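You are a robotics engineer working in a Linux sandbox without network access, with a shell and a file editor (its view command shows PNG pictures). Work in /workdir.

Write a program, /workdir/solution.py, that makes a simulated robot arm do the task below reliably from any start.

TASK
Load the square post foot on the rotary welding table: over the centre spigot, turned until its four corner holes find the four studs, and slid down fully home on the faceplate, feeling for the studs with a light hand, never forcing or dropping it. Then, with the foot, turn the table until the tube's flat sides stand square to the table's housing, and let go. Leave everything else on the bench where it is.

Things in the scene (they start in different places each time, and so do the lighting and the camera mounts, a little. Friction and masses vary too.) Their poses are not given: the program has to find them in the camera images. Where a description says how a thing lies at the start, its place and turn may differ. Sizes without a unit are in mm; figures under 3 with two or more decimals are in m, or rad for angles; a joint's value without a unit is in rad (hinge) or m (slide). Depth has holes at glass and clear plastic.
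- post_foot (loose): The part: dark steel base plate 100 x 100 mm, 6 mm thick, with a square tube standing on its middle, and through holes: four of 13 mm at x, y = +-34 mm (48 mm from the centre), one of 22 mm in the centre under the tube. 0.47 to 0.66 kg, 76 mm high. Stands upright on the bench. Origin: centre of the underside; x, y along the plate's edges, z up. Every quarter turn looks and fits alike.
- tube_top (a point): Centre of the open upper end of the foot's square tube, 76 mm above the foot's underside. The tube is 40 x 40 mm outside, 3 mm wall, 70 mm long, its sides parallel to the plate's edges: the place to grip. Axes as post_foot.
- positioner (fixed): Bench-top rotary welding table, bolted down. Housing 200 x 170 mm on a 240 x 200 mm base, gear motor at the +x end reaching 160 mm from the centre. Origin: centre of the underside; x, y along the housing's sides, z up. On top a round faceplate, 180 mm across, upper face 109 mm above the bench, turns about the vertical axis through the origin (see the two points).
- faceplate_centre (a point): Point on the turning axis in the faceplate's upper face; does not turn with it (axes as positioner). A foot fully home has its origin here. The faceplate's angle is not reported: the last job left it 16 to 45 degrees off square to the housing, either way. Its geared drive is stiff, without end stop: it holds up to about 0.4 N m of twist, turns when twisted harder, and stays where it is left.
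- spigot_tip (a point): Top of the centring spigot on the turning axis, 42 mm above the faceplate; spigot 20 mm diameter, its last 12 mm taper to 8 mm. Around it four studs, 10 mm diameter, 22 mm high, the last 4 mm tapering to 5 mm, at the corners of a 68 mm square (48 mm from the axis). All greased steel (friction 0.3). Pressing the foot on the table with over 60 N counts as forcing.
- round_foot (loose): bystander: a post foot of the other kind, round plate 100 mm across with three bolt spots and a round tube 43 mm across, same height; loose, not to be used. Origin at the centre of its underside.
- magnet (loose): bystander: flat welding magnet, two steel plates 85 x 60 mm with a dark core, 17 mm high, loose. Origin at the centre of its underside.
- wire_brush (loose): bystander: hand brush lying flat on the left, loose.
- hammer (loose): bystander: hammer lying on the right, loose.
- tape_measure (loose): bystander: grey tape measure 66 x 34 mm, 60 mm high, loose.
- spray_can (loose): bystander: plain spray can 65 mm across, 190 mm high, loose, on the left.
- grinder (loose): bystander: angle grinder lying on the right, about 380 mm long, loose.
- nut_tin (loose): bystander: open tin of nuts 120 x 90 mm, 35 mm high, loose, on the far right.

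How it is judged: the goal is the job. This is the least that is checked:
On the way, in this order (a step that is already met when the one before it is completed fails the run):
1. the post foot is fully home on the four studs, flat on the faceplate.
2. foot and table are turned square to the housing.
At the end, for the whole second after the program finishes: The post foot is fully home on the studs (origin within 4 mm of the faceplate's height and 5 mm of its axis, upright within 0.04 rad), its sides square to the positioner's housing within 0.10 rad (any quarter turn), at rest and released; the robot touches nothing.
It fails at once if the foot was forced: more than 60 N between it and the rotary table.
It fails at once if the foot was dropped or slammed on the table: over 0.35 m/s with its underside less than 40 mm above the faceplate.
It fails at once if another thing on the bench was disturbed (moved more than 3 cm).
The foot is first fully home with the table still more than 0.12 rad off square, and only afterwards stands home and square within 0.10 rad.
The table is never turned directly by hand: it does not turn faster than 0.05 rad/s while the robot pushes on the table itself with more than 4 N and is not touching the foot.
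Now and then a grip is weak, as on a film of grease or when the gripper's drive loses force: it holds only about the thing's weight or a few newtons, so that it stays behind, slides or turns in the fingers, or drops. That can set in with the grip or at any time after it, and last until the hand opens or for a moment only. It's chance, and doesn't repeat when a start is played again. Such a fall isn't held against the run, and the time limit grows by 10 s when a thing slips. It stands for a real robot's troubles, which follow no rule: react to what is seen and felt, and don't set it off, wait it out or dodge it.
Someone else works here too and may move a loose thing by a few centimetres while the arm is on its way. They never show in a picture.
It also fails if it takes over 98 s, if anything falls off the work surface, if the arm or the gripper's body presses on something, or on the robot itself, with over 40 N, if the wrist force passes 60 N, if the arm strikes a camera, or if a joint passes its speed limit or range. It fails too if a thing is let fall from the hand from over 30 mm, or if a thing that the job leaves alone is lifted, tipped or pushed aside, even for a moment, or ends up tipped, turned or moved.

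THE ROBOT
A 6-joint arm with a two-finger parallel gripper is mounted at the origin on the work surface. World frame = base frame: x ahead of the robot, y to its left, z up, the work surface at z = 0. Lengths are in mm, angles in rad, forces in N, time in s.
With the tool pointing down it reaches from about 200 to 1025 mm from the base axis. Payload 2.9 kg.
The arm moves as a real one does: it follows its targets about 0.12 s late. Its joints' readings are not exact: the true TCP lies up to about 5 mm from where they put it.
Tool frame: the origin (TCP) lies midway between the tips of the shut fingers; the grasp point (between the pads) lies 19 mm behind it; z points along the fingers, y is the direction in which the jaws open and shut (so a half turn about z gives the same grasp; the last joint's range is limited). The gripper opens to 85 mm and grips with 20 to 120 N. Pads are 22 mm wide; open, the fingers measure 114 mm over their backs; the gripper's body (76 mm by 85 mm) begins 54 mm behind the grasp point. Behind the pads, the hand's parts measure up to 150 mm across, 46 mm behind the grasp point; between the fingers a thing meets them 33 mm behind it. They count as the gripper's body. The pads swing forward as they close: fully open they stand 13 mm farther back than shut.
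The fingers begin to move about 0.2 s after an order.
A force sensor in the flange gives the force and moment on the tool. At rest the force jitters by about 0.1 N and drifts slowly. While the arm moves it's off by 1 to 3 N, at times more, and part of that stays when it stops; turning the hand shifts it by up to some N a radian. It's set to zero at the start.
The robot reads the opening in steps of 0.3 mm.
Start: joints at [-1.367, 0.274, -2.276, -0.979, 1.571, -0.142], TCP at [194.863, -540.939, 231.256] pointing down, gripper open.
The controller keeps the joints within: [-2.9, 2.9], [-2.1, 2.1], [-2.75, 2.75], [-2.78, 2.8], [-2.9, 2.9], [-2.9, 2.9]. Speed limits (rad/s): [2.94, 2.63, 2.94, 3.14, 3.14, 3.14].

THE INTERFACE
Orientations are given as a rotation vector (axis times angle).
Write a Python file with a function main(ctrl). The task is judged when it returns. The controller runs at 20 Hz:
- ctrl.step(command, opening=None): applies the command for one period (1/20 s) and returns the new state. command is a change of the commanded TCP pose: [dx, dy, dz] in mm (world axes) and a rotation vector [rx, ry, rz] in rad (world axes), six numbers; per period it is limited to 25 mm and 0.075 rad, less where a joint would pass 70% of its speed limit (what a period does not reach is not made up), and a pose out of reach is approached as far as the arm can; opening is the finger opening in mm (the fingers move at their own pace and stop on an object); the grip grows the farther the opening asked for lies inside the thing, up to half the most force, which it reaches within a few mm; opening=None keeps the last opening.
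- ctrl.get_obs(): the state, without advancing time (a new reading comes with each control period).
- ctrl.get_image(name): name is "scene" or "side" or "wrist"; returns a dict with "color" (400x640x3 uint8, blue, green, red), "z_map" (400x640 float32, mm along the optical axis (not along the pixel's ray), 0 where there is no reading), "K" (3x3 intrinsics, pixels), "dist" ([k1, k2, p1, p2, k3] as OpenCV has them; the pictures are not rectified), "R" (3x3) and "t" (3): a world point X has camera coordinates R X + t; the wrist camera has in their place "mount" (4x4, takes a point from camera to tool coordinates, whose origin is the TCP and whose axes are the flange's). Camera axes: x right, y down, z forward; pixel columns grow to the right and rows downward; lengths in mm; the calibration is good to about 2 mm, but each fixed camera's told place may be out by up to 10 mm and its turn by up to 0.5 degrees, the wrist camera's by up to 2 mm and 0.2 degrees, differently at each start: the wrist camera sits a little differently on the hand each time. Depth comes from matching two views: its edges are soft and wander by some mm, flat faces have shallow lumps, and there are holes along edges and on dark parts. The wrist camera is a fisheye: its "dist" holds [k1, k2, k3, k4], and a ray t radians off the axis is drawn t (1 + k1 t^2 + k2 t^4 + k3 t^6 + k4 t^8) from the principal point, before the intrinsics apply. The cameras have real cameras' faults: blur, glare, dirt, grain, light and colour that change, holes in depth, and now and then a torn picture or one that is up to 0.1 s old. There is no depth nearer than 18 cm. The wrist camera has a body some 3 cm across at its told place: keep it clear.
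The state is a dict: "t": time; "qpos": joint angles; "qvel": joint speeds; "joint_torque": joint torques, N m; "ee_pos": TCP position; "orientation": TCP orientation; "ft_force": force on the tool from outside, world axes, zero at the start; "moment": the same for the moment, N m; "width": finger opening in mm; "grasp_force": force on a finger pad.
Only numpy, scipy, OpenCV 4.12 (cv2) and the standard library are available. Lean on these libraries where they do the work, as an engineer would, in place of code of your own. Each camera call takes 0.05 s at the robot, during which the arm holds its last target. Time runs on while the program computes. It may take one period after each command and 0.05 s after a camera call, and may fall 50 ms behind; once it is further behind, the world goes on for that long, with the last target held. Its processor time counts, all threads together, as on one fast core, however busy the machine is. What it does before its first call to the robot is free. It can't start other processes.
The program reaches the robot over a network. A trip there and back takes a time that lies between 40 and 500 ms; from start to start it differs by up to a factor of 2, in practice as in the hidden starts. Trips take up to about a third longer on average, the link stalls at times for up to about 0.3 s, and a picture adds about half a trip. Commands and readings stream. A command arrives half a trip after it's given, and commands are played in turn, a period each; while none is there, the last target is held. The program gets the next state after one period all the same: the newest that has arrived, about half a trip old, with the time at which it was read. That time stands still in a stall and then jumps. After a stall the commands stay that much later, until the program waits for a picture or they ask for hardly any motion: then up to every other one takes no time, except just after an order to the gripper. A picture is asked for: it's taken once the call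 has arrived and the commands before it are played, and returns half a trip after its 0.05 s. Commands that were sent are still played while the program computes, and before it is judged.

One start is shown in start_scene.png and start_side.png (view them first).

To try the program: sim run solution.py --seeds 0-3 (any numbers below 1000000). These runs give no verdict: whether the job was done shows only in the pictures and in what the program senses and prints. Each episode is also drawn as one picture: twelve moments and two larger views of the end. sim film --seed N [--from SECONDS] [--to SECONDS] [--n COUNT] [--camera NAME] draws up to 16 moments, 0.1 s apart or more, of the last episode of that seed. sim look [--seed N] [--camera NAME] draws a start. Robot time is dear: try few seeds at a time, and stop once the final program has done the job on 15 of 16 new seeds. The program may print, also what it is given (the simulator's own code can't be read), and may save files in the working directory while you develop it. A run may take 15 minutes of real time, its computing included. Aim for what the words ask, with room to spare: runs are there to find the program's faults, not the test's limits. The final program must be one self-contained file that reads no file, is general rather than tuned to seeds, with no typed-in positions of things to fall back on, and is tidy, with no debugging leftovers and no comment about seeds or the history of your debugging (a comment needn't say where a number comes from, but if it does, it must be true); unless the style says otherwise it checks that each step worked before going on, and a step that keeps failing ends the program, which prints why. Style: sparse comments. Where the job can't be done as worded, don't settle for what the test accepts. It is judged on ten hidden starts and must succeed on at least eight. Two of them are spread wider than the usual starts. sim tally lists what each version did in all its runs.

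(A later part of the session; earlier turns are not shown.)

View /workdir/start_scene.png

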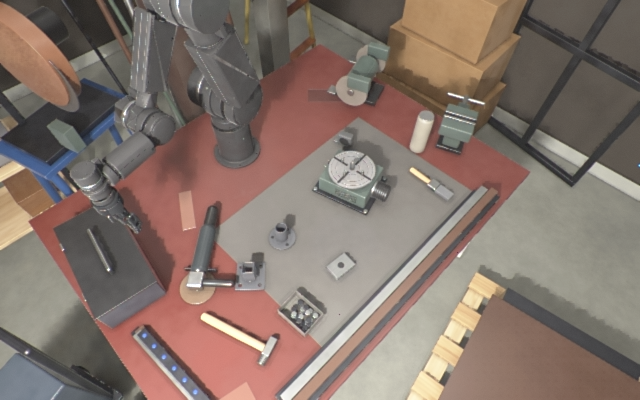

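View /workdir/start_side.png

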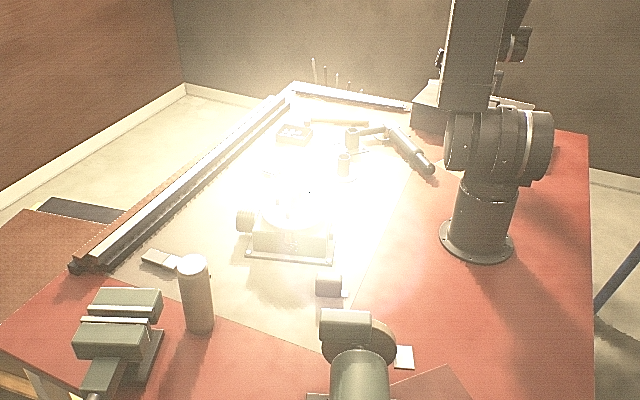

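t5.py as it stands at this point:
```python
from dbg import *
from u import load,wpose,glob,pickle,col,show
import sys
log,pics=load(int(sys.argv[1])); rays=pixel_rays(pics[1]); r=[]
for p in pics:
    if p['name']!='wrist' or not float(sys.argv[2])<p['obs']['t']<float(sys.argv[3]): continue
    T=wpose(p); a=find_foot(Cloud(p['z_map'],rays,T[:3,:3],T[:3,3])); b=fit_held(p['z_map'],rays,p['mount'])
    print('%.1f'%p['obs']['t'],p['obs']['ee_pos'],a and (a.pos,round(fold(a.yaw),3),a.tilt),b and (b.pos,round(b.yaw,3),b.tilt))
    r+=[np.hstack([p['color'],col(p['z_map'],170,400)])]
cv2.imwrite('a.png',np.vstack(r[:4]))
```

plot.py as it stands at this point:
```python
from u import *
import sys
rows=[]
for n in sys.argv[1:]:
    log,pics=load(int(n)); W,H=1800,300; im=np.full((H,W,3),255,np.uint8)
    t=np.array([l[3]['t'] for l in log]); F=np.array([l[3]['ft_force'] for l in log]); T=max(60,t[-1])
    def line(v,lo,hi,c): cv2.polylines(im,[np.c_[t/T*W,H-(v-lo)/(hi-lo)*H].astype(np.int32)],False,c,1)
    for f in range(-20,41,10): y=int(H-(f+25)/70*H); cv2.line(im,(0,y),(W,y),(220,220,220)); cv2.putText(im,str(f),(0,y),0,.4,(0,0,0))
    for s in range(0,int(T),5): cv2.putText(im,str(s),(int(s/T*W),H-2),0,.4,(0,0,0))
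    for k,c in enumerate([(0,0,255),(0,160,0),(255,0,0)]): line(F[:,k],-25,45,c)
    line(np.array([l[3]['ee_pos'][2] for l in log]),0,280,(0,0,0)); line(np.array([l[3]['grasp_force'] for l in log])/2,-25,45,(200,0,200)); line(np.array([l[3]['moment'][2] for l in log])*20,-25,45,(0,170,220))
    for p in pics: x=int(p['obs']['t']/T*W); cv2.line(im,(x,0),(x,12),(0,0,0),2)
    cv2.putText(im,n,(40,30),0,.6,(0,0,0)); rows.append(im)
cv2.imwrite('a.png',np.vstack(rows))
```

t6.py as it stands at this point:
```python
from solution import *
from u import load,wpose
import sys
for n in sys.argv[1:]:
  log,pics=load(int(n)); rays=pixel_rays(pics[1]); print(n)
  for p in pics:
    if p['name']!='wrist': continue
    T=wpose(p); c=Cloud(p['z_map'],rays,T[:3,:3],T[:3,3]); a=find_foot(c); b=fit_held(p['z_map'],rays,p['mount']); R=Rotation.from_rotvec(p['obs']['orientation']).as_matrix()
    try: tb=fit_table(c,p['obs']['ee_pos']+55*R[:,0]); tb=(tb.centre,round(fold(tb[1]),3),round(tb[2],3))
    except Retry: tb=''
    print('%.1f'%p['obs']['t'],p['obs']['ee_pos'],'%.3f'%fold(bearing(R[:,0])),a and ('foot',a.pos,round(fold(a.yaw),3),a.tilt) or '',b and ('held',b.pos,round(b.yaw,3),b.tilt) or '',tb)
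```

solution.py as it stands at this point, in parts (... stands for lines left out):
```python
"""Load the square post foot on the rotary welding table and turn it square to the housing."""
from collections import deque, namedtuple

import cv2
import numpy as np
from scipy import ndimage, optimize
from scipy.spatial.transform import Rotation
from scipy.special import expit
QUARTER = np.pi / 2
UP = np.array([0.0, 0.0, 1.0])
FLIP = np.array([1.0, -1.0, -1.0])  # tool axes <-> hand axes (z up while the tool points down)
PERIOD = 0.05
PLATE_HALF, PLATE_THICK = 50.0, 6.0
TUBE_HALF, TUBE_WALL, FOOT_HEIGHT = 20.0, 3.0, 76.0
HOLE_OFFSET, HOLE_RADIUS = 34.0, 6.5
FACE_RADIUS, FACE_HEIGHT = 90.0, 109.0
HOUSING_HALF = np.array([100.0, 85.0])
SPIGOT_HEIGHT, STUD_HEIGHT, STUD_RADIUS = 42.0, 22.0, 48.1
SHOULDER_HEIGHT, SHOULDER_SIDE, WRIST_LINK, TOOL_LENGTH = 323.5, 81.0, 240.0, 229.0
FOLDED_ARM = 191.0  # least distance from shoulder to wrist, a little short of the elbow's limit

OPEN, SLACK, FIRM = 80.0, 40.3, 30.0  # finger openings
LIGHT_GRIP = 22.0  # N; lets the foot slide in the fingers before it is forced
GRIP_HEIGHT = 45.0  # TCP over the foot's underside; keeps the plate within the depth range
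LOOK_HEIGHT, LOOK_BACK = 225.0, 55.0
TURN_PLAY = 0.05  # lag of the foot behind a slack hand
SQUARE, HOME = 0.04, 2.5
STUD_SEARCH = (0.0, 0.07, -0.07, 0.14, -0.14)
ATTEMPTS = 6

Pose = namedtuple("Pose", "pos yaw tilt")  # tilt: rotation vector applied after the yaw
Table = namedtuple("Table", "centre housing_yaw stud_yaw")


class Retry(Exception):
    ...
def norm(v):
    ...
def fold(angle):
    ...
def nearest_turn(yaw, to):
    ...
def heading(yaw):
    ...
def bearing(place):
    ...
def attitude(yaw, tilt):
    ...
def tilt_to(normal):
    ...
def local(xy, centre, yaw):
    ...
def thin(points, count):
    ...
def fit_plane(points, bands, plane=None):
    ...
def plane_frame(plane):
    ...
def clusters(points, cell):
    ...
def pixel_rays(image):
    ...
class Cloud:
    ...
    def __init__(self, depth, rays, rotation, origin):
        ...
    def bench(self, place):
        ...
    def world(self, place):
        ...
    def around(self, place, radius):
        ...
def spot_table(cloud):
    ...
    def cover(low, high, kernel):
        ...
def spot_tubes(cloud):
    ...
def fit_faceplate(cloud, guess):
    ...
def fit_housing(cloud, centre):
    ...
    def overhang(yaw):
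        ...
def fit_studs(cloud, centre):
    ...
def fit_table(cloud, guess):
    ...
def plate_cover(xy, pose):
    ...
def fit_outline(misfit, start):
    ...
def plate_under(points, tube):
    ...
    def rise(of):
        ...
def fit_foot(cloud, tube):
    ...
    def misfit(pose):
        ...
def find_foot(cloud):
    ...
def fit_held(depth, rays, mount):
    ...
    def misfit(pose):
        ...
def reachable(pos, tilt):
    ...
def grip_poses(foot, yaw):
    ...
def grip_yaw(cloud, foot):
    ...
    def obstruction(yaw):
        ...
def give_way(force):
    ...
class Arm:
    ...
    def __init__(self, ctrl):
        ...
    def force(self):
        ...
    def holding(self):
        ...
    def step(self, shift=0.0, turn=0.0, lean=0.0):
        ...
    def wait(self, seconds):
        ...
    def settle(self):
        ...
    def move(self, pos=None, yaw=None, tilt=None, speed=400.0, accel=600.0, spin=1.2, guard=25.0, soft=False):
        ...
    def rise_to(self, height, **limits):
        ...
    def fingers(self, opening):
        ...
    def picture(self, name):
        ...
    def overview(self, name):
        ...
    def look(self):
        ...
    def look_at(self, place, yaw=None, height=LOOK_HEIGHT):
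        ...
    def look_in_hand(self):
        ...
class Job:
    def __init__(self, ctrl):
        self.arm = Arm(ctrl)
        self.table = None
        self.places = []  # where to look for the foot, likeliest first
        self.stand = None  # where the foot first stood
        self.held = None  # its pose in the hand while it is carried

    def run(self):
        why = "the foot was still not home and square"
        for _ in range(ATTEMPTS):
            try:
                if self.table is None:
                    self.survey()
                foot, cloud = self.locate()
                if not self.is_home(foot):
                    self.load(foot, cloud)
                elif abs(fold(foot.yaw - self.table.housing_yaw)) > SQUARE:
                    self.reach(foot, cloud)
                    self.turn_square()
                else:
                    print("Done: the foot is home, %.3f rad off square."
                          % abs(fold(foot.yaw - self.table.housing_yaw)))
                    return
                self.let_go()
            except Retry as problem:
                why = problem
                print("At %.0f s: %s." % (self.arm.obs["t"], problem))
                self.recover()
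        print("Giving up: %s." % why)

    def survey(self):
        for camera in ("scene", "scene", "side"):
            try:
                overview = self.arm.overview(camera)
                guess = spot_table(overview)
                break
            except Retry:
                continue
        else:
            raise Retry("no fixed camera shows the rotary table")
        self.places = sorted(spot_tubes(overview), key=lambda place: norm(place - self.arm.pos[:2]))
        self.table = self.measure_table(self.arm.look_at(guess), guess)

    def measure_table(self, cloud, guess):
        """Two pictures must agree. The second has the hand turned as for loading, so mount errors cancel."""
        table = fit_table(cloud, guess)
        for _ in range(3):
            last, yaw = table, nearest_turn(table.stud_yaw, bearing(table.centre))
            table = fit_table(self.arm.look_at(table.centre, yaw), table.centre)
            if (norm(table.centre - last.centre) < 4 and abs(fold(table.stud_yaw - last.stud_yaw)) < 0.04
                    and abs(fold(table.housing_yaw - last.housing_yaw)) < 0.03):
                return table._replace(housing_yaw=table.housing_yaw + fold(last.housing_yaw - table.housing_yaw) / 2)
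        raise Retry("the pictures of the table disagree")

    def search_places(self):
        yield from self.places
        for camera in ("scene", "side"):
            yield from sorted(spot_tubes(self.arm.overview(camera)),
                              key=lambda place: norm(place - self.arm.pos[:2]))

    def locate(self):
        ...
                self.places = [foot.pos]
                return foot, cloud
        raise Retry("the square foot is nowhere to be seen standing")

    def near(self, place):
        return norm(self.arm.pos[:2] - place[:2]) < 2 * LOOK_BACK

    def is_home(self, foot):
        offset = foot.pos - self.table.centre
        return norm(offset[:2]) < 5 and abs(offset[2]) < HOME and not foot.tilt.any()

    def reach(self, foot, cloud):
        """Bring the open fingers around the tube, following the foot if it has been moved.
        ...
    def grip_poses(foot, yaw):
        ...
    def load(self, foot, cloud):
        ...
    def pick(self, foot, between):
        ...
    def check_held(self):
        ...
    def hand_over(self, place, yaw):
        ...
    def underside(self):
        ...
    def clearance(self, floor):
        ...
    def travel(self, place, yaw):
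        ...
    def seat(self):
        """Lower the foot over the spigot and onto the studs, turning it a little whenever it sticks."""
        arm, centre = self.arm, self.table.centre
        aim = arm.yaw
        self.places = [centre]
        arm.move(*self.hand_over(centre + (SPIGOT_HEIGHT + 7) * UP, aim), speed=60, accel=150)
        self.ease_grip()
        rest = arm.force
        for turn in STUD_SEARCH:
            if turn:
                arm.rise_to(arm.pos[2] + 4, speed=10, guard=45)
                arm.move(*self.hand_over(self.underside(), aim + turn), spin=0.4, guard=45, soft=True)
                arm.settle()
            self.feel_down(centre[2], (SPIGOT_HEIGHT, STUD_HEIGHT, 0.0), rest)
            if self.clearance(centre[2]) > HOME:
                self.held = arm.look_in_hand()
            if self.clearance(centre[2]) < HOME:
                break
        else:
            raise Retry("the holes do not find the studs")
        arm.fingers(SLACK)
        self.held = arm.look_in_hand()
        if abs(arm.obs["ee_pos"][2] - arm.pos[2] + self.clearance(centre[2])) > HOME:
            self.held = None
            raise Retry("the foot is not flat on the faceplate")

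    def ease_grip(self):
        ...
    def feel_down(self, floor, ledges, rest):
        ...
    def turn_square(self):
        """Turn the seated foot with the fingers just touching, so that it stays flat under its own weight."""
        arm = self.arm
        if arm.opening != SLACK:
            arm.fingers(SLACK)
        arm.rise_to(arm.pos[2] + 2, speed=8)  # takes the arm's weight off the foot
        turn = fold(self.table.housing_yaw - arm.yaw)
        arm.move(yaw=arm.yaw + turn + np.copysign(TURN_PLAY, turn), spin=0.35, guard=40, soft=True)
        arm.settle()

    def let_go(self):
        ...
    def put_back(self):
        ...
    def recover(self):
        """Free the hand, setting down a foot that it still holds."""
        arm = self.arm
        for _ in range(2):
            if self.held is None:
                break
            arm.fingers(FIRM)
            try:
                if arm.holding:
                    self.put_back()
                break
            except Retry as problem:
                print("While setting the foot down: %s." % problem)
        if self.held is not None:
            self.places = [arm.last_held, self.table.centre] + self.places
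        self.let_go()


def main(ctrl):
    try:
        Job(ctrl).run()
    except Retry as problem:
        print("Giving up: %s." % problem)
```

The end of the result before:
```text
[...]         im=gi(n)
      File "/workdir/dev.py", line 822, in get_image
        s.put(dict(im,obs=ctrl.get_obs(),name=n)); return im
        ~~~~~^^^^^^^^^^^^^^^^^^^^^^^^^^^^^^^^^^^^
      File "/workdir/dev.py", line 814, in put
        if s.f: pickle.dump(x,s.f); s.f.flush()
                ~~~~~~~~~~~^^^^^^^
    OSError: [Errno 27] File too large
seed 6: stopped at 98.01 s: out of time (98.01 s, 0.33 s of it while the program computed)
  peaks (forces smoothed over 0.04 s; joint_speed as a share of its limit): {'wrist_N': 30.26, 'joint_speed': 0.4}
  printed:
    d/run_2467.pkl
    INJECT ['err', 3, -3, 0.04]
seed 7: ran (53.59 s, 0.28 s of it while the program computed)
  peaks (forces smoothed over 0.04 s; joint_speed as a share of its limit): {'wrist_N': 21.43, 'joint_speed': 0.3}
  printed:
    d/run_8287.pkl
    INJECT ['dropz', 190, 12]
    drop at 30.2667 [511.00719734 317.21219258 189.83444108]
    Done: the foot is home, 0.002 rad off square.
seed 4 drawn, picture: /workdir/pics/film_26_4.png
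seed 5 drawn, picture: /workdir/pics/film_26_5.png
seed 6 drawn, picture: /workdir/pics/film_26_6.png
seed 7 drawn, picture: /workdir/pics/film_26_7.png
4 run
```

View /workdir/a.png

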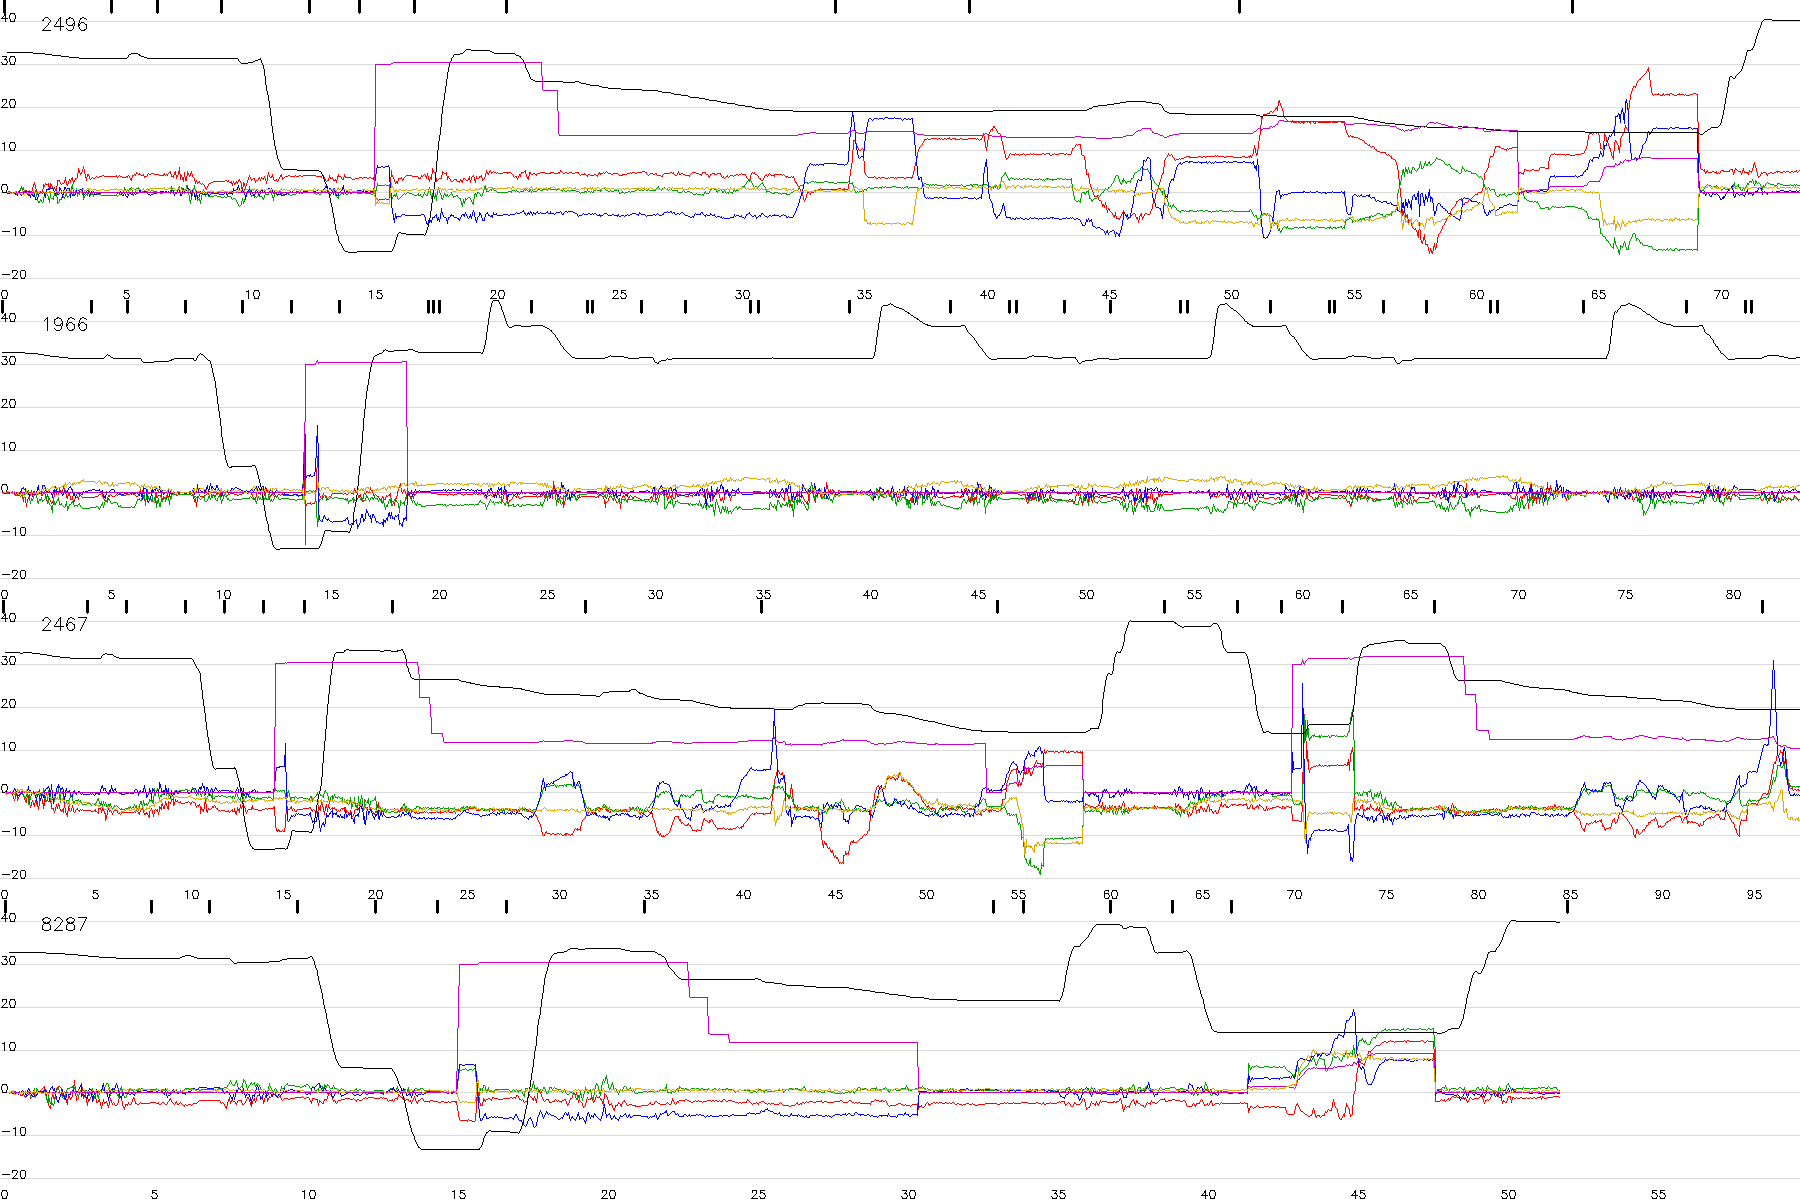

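```bash
cd /workdir; sim film --seed 5 --from 18.3 --to 19.9 --n 16 --camera side; python3 t5.py 1966 22 33 | sed 's/np.float64//g;s/array//g'
```

View /workdir/a.png

```text
picture: /workdir/pics/part_0_5.png
    [ 599.67 -247.4     4.96] [ 0. -0.  0.] 0.28 0.21 0.84 [46.83 43.41]
24.6 [491.32 121.74 255.78] None None
    [558.74 531.98  14.9 ] [0.23 0.1  0.  ] 0.26 0.19 0.73 [38.42 53.69]
27.2 [ 354.4  -195.18  225.66] None None
    [ 601.1  -248.15    5.44] [-0.  0.  0.] 0.18 0.16 0.94 [40.1  40.23]
29.7 [ 541.64 -225.16  226.02] None None
    [575.68 540.17  41.06] [ 0.45 -0.07  0.  ] 0.00 0.01 0.36 [31.73 48.32]
    [ 600.11 -247.38    5.61] [-0.01  0.    0.  ] 0.17 0.14 0.94 [44.83 42.43]
31.8 [514.   -52.4  225.62] None None
```

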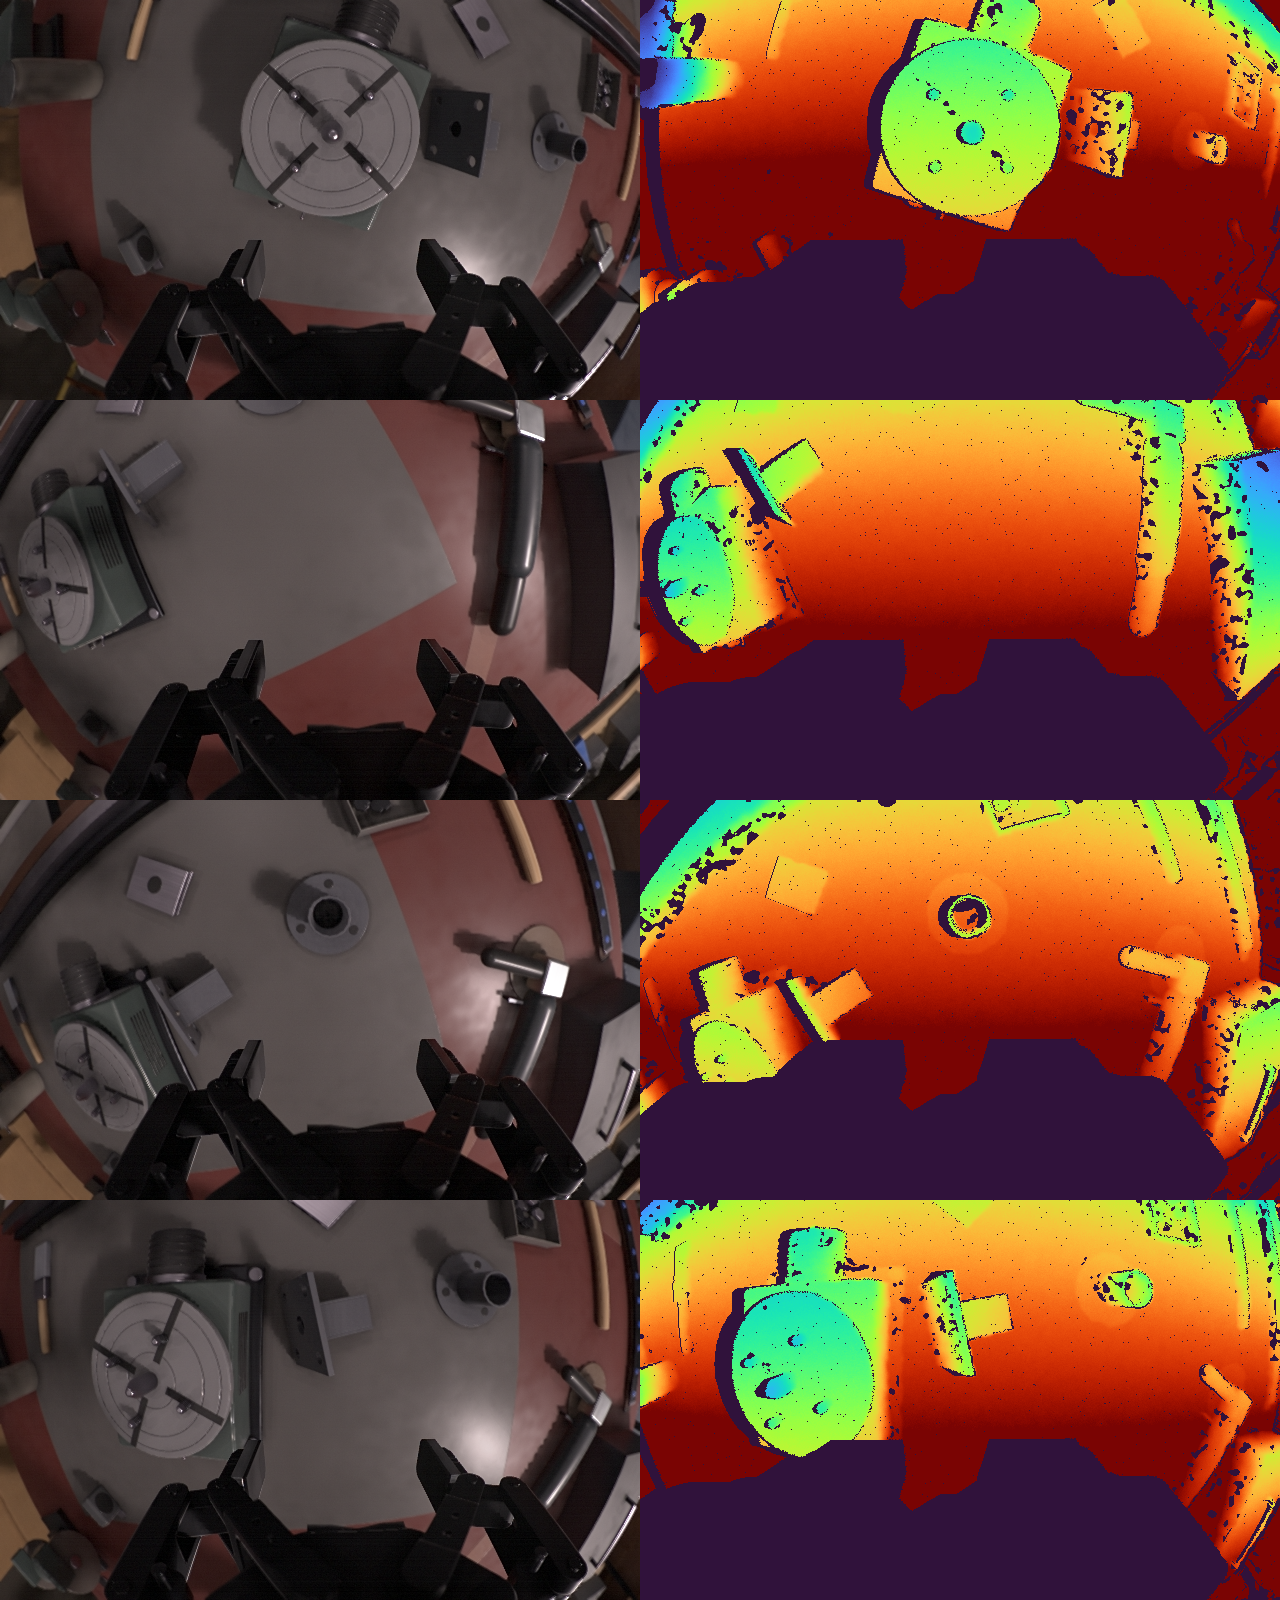

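```bash
cd /workdir; python3 - <<'E'
s=open('solution.py').read()
def rep(a,b):
    global s
    assert s.count(a)==1,(s.count(a),a)
    s=s.replace(a,b)
def between(a,b,new):
    global s
    i=s.index(a); j=s.index(b,i); s=s[:i]+new+s[j:]
rep("return norm(offset[:2]) < 5 and","return norm(offset[:2]) < 10 and")
rep("STUD_SEARCH = (0.0, 0.07,","STUD_SEARCH = (0.07,")
rep("ATTEMPTS = 6","ROUNDS, REPEATS = 8, 3")
rep("from collections import deque, namedtuple","from collections import Counter, deque, namedtuple\nfrom contextlib import suppress")
between("    def run(","    def survey(",'''    def run(self):
        """Each round looks at where the foot is and does what is left to do."""
        failures = Counter()
        for _ in range(ROUNDS):
            try:
                if not self.surveyed:
                    self.survey()
                foot, cloud = self.locate()
                off_square = abs(fold(foot.yaw - self.table.housing_yaw))
                if not self.is_home(foot):
                    self.load(foot, cloud)
                elif off_square > SQUARE:
                    self.reach(foot, cloud)
                    self.turn_square()
                else:
                    print(f"Done: the foot is home, {off_square:.3f} rad off square.")
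                    return
                self.let_go()
            except Retry as problem:
                print(f"At {self.arm.obs['t']:.0f} s: {problem}.")
                self.recover()
                failures[str(problem)] += 1
                if failures[str(problem)] == REPEATS:
                    raise
        raise Retry("the foot is still not home and square")

''')
rep("        self.table = None\n","        self.table = None\n        self.surveyed = False\n")
between("    def survey(","    def measure_table(",'''    def survey(self):
        for camera in ("scene", "scene", "side"):
            with suppress(Retry):
                overview = self.arm.overview(camera)
                guess = spot_table(overview)
                break
        else:
            raise Retry("no fixed camera shows the rotary table")
        self.places += self.nearest_first(spot_tubes(overview))
        self.table = self.measure_table(self.arm.look_at(guess), guess)
        self.surveyed = True

''')
between("    def search_places(","    def is_home(",'''    def nearest_first(self, places):
        return sorted(places, key=lambda place: norm(place[:2] - self.arm.pos[:2]))

    def search_places(self):
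        yield from self.places
        for camera in ("scene", "side"):
            yield from self.nearest_first(spot_tubes(self.arm.overview(camera)))

    def locate(self):
        tried = []
        for place in self.search_places():
            if any(norm(place[:2] - other) < 40 for other in tried):
                continue
            tried.append(place[:2])
            cloud = self.look_at_table() if norm(place[:2] - self.table.centre[:2]) < 40 else self.arm.look_at(place)
            foot = find_foot(cloud)
            if foot is not None:
                self.places = [foot.pos]
                return foot, cloud
        raise Retry("the square foot is nowhere to be seen standing")

    def look_at_table(self):
        """Also notes the turn of the studs, which a falling foot may have changed."""
        arm, centre = self.arm, self.table.centre
        cloud = arm.look_at(centre, arm.yaw if norm(arm.pos[:2] - centre[:2]) < 100 else None, LOOK_HEIGHT + 30)
        with suppress(Retry):
            self.table = self.table._replace(stud_yaw=fit_studs(cloud, centre - cloud.bench(centre) * UP))
        return cloud

''')
between("        rest = arm.force\n        for turn in STUD","        arm.fingers(SLACK)\n        self.held",'''        rest, turns = arm.force, iter(STUD_SEARCH)
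        for _ in range(len(STUD_SEARCH) + 2):
            self.feel_down(centre[2], (SPIGOT_HEIGHT, STUD_HEIGHT), rest)
            if self.clearance(centre[2]) > HOME:
                self.held = arm.look_in_hand()
            if self.clearance(centre[2]) < HOME:
                break
            if abs(self.clearance(centre[2]) - STUD_HEIGHT) < 3:
                arm.rise_to(arm.pos[2] + 4, speed=10, guard=45)
                arm.move(*self.hand_over(self.underside(), aim + next(turns, 0.0)), spin=0.4, guard=45)
                arm.settle()
        else:
            self.surveyed = False
            raise Retry("the holes do not find the spigot and studs")
''')
rep("turning it a little whenever it sticks","turning it a little whenever it stands on them")
rep("self.places = [arm.last_held, self.table.centre] + self.places","self.places = self.nearest_first([arm.last_held, self.table.centre]) + self.places")
rep('print("While setting the foot down: %s." % problem)','print(f"While setting the foot down: {problem}.")')
rep('print("Giving up: %s." % problem)','print(f"Giving up: {problem}.")')
open('solution.py','w').write(s)
E
rm d/sv_4[56]*; cat solution.py hook.py > dev.py; sim run dev.py --seeds 8-15
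```

```text
seed 8: ran (55.75 s, 0.31 s of it while the program computed)
  peaks (forces smoothed over 0.04 s; joint_speed as a share of its limit): {'wrist_N': 13.57, 'joint_speed': 0.41}; upsets: ['post_foot was moved 16 mm at 14.2 s']
  printed:
    d/run_8092.pkl
    Done: the foot is home, 0.005 rad off square.
seed 9: ran (54.36 s, 0.27 s of it while the program computed)
  peaks (forces smoothed over 0.04 s; joint_speed as a share of its limit): {'wrist_N': 23.86, 'joint_speed': 0.4}; upsets: ['post_foot was moved 22 mm at 10.0 s']
  printed:
    d/run_6827.pkl
    Done: the foot is home, 0.005 rad off square.
seed 10: ran (51.08 s, 0.21 s of it while the program computed)
  peaks (forces smoothed over 0.04 s; joint_speed as a share of its limit): {'wrist_N': 23.04, 'joint_speed': 0.42}
  printed:
    d/run_8695.pkl
    Done: the foot is home, 0.006 rad off square.
seed 11: ran (48.75 s, 0.38 s of it while the program computed)
  peaks (forces smoothed over 0.04 s; joint_speed as a share of its limit): {'wrist_N': 15.83, 'joint_speed': 0.27}
  printed:
    d/run_6375.pkl
    Done: the foot is home, 0.000 rad off square.
seed 12: ran (53.92 s, 0.32 s of it while the program computed)
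  peaks (forces smoothed over 0.04 s; joint_speed as a share of its limit): {'wrist_N': 15.86, 'joint_speed': 0.4}
  printed:
    d/run_5746.pkl
    Done: the foot is home, 0.007 rad off square.
seed 13: ran (60.65 s, 0.52 s of it while the program computed)
  peaks (forces smoothed over 0.04 s; joint_speed as a share of its limit): {'wrist_N': 17.04, 'joint_speed': 0.36}; upsets: ['post_foot was moved 32 mm at 2.3 s']
  printed:
    d/run_2951.pkl
    At 17 s: the foot slides in the fingers.
    Done: the foot is home, 0.003 rad off square.
seed 14: ran (51.46 s, 0.42 s of it while the program computed)
  peaks (forces smoothed over 0.04 s; joint_speed as a share of its limit): {'wrist_N': 15.77, 'joint_speed': 0.38}
  printed:
    d/run_9871.pkl
    Done: the foot is home, 0.010 rad off square.
seed 15: ran (62.68 s, 0.37 s of it while the program computed)
  peaks (forces smoothed over 0.04 s; joint_speed as a share of its limit): {'wrist_N': 17.83, 'joint_speed': 0.37}
  printed:
    d/run_2280.pkl
    Done: the foot is home, 0.006 rad off square.
seed 8 drawn, picture: /workdir/pics/film_34_8.png
seed 9 drawn, picture: /workdir/pics/film_34_9.png
seed 10 drawn, picture: /workdir/pics/film_34_10.png
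seed 11 drawn, picture: /workdir/pics/film_34_11.png
seed 12 drawn, picture: /workdir/pics/film_34_12.png
seed 13 drawn, picture: /workdir/pics/film_34_13.png
seed 14 drawn, picture: /workdir/pics/film_34_14.png
seed 15 drawn, picture: /workdir/pics/film_34_15.png
8 run
```

```bash
cd /workdir; python3 plot.py 8092 6827 8695 5746 2951 2280; python3 t6.py 8092 6827 8695 6375 5746 2951 9871 2280 | sed 's/np.float64//g;s/array//g;s/(\[0., 0., 0.\])//g'
```

View /workdir/a.png

```text
8092
5.1 [438.05 303.08 225.47] 0.606   (([470.53, 343.45, 110.03]), (0.192), (-0.218))
7.3 [458.66 289.4  225.54] -0.218   (([470.53, 343.49, 109.93]), (0.192), (-0.223))
11.0 [ 509.16 -313.59  225.47] -0.552   
13.3 [ 385.84 -129.77  224.83] -0.324 ('foot', ([ 417.45, -143.08,    0.43]), (-0.642), )  
15.4 [ 417.46 -143.38  121.98] -0.641 ('foot', ([ 427.43, -130.24,    0.12]), (-0.649), )  
16.7 [ 427.56 -130.15  120.95] -0.648 ('foot', ([ 427.67, -129.98,    0.63]), (-0.647), )  
18.8 [ 427.44 -130.08   45.77] -0.648  ('held', ([ -0.31,   0.38, -45.16]), (0.008), ) 
21.1 [ 428.18 -130.45   63.36] -0.646  ('held', ([ -1.36,   0.33, -45.51]), (0.004), ) 
26.5 [471.4  344.16 231.5 ] -0.223  ('held', ([ -1.5 ,   0.46, -45.41]), (0.001), ) 
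47.7 [471.28 344.72 155.18] -0.222  ('held', ([ -1.39,  -0.13, -44.93]), (0.007), ) 
54.4 [483.9  289.68 256.22] 0.242 ('foot', ([470.85, 343.31, 109.98]), (0.187), )  (([470.46, 342.94, 110.18]), (0.189), (0.164))
6827
4.3 [465.99 122.29 225.41] 0.257 ('foot', ([ 492.75, -177.38,    3.61]), (0.194), )  (([524.66, 128.11, 111.96]), (0.187), (-0.382))
6.5 [473.63 148.33 225.5 ] -0.381 ('foot', ([ 491.89, -177.8 ,    3.85]), (0.201), )  (([523.9 , 127.68, 111.92]), (0.185), (-0.386))
9.0 [ 431.26 -146.38  225.4 ] -0.327 ('foot', ([ 493.23, -180.73,    3.37]), (0.202), )  
11.2 [ 493.16 -181.45  125.08] 0.202 ('foot', ([ 475.07, -189.92,    1.76]), (0.194), )  
12.7 [ 475.18 -190.47  123.37] 0.194 ('foot', ([ 475.14, -190.09,    2.43]), (0.2), )  
14.8 [ 475.19 -190.47   47.96] 0.200  ('held', ([ -0.62,   0.53, -45.94]), (0.001), ) 
17.1 [ 475.69 -190.75   64.83] 0.200  ('held', ([ -0.84,  -1.  , -46.19]), (-0.003), ) 
21.4 [525.09 128.03 233.38] -0.386  ('held', ([ -1.  ,  -1.13, -46.15]), (-0.006), ) 
42.8 [525.57 128.26 157.42] -0.386  ('held', ([ -1.07,  -1.09, -45.97]), (-0.004), ) 
53.0 [471.32 117.73 255.28] 0.236 ('foot', ([524.99, 126.85, 112.19]), (0.181), )  (([524.71, 128.19, 112.56]), (0.181), (0.162))
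8695
4.5 [489.83 122.87 225.43] 0.246   (([536.48, 122.5 , 108.3 ]), (-0.255), (0.539))
6.4 [489.43  93.94 225.81] 0.540   (([536.41, 122.18, 108.26]), (-0.254), (0.546))
9.1 [ 352.19 -203.66  225.52] -0.523 ('foot', ([ 377.62, -232.08,   -1.02]), (0.511), )  
11.4 [ 377.66 -232.36  120.42] 0.511 ('foot', ([ 378.51, -232.24,   -1.94]), (0.501), )  
13.5 [ 378.24 -232.89   43.55] 0.500  ('held', ([ -0.49,   0.38, -44.56]), (0.013), ) 
15.8 [ 378.99 -232.99   60.57] 0.501  ('held', ([ -1.74,   1.29, -44.85]), (0.007), ) 
20.6 [538.63 121.22 229.81] 0.545  ('held', ([ -1.89,   1.09, -44.86]), (0.011), ) 
41.0 [539.07 121.62 153.24] 0.546  ('held', ([ -1.97,   0.69, -44.73]), (0.012), ) 
49.7 [525.3   68.2  256.11] -0.204 ('foot', ([536.55, 120.77, 108.13]), (-0.26), )  (([536.21, 120.7 , 108.31]), (-0.252), (-0.285))
6375
4.4 [520.06 140.1  225.47] 0.264 ('foot', ([ 527.56, -132.56,   -0.02]), (0.157), )  (([581.62, 161.13, 108.4 ]), (-0.345), (0.087))
6.0 [526.82 156.1  225.51] 0.088 ('foot', ([ 527.51, -133.1 ,    0.04]), (0.158), )  (([581.37, 161.29, 108.39]), (-0.341), (0.088))
8.8 [ 540.48 -282.81  225.45] -0.482   
10.8 [ 465.44 -118.56  225.46] -0.249 ('foot', ([ 527.72, -132.44,   -1.13]), (0.161), )  
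12.8 [ 527.9  -132.81  121.01] 0.161 ('foot', ([ 529.37, -132.13,   -0.98]), (0.157), )  
14.8 [ 529.55 -132.5    44.73] 0.157  ('held', ([ -0.7 ,   0.58, -45.31]), (0.009), ) 
16.9 [ 529.74 -132.5    60.82] 0.157  ('held', ([ -1.06,  -0.96, -45.58]), (0.0), ) 
20.9 [582.32 161.68 229.76] 0.088  ('held', ([ -1.35,  -0.99, -45.61]), (0.001), ) 
40.9 [582.75 161.76 154.17] 0.088  ('held', ([ -1.37,  -1.02, -45.46]), (-0.007), ) 
47.4 [530.78 182.12 256.44] -0.392 ('foot', ([580.71, 161.26, 108.46]), (-0.343), )  (([580.88, 161.99, 108.49]), (-0.341), (-0.312))
5746
5.0 [592.58 180.25 225.48] 0.296 ('foot', ([ 557.18, -170.24,    4.28]), (0.143), )  (([635.87, 199.69, 112.81]), (0.19), (-0.428))
7.1 [585.89 222.29 225.44] -0.428 ('foot', ([ 556.78, -170.58,    3.64]), (0.144), )  (([635.76, 199.01, 112.84]), (0.197), (-0.426))
10.3 [ 517.49 -281.99  225.44] -0.498 ('foot', ([ 558.55, -176.61,    4.15]), (0.129), )  
13.4 [ 558.95 -176.78  126.34] 0.130 ('foot', ([ 559.06, -173.7 ,    3.51]), (0.13), )  
15.6 [ 559.2  -174.07   49.22] 0.130  ('held', ([ -0.52,   0.43, -46.13]), (0.005), ) 
18.0 [ 559.2  -174.03   65.01] 0.130  ('held', ([ -0.76,   0.22, -46.26]), (0.003), ) 
22.3 [636.25 197.97 234.14] -0.427  ('held', ([ -1.1 ,   0.07, -46.31]), (0.003), ) 
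44.6 [636.92 197.89 158.16] -0.427  ('held', ([ -0.78,  -0.17, -45.71]), (0.003), ) 
52.5 [582.37 185.18 256.35] 0.244 ('foot', ([635.87, 198.75, 112.98]), (0.187), )  (([635.52, 199.44, 113.37]), (0.195), (0.164))
2951
4.2 [543.13 102.04 225.47] 0.186 ('foot', ([ 465.71, -125.63,    4.12]), (-0.497), )  (([601.12, 111.59, 112.46]), (-0.178), (0.179))
5.8 [547.08 101.44 225.48] 0.179 ('foot', ([ 465.63, -125.91,    4.4 ]), (-0.506), )  (([601.  , 111.63, 112.43]), (-0.183), (0.181))
8.6 [ 534.67 -312.22  225.43] -0.528   
10.9 [422.24 -85.71 225.39] -0.200 ('foot', ([ 463.56, -128.14,    4.07]), (-0.497), )  
13.1 [ 463.56 -128.45  125.61] -0.496 ('foot', ([ 463.33, -128.69,    2.61]), (-0.5), )  
15.3 [ 463.4  -129.09   48.35] -0.500  ('held', ([ -0.76,   0.64, -45.95]), (0.001), ) 
17.4 [ 465.1  -129.84   65.58] -0.500  ('held', ([ -1.39,  -1.72, -63.01]), (-0.001), ) 
21.4 [ 412.18 -115.33  225.74] -0.273 ('foot', ([ 464.17, -132.03,    4.11]), (-0.5), )  
23.7 [ 464.03 -132.21  125.34] -0.500 ('foot', ([ 464.  , -131.41,    2.91]), (-0.498), )  
25.7 [ 464.16 -131.99   48.65] -0.499  ('held', ([ -1.05,   0.33, -46.21]), (-0.002), ) 
27.9 [ 464.29 -132.09   64.42] -0.498  ('held', ([ -1.44,  -1.31, -46.59]), (0.001), ) 
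31.6 [601.94 112.49 233.85] 0.180  ('held', ([ -1.76,  -1.48, -46.5 ]), (0.001), ) 
53.3 [602.99 113.31 158.25] 0.182  ('held', ([ -1.83,  -1.39, -46.4 ]), (-0.004), ) 
59.3 [547.76 123.86 256.49] -0.230 ('foot', ([600.29, 110.51, 112.6 ]), (-0.177), )  (([600.69, 111.5 , 112.92]), (-0.18), (-0.148))
9871
4.1 [453.09  84.18 225.4 ] 0.184 ('foot', ([ 549.84, -214.88,    2.3 ]), (-0.536), )  (([509.19,  86.59, 111.18]), (0.242), (-0.399))
6.1 [458.53 107.69 225.52] -0.398 ('foot', ([ 550.02, -213.7 ,    2.62]), (-0.501), )  (([508.79,  86.47, 111.17]), (0.244), (-0.399))
8.5 [ 391.75 -111.35  225.43] -0.276   
10.4 [ 491.98 -181.02  225.6 ] -0.352 ('foot', ([ 550.67, -216.45,    2.17]), (-0.532), )  
12.6 [ 550.36 -216.53  123.29] -0.532 ('foot', ([ 551.41, -216.56,    1.75]), (-0.535), )  
14.7 [ 551.27 -217.04   47.37] -0.536  ('held', ([ -0.69,   0.55, -45.7 ]), (0.002), ) 
17.0 [ 551.26 -217.01   62.67] -0.536  ('held', ([ -1.92,  -0.67, -46.38]), (0.005), ) 
20.9 [510.96  85.66 232.51] -0.399  ('held', ([ -2.05,  -0.75, -46.37]), (0.002), ) 
42.2 [511.01  85.96 157.08] -0.398  ('held', ([ -1.95,  -1.04, -46.24]), (-0.002), ) 
50.1 [456.42  70.26 256.22] 0.294 ('foot', ([509.26,  85.7 , 111.29]), (0.234), )  (([509.17,  86.64, 111.56]), (0.243), (0.216))
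2280
4.8 [486.12 193.97 225.46] 0.380   (([534.25, 211.08, 112.68]), (-0.329), (0.525))
6.5 [486.62 183.14 225.53] 0.525   (([534.  , 210.83, 112.67]), (-0.327), (0.529))
9.7 [ 354.6  -198.79  225.61] -0.510 ('foot', ([ 379.21, -218.1 ,    4.27]), (-0.026), )  
13.0 [ 383.04 -218.69  127.81] -0.026 ('foot', ([ 379.69, -217.59,    3.49]), (-0.033), )  
15.4 [ 383.79 -218.26   51.72] -0.033  ('held', ([ -0.21,   0.6 , -49.06]), (0.008), ([ 0.  , -0.07,  0.  ])) 
17.8 [ 384.25 -218.19   68.08] -0.033  ('held', ([ -0.56,   1.66, -48.75]), (0.003), ([-0.  , -0.07,  0.  ])) 
22.1 [538.74 210.56 234.18] 0.528  ('held', ([ -0.54,   1.62, -48.72]), (0.001), ([-0.  , -0.08,  0.  ])) 
43.6 [538.48 211.25 160.8 ] 0.528  ('held', ([ -0.91,   1.67, -48.73]), (-0.002), ([-0.  , -0.07,  0.  ])) 
47.3 [487.09 182.84 256.61] 0.528 ('foot', ([533.63, 209.41, 112.73]), (0.528), )  (([533.59, 211.22, 113.18]), (-0.331), (0.525))
49.5 [533.59 209.05 233.07] 0.528 ('foot', ([533.96, 210.16, 112.92]), (0.524), )  (([534.14, 211.27, 113.21]), (-0.332), (0.534))
51.6 [534.15 209.92 158.69] 0.524  ('held', ([ -0.6 ,   0.53, -46.26]), (0.006), ) 
61.2 [519.21 157.28 256.49] -0.278 ('foot', ([533.09, 209.87, 112.78]), (-0.322), )  (([532.34, 209.88, 113.16]), (-0.333), (-0.341))
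```

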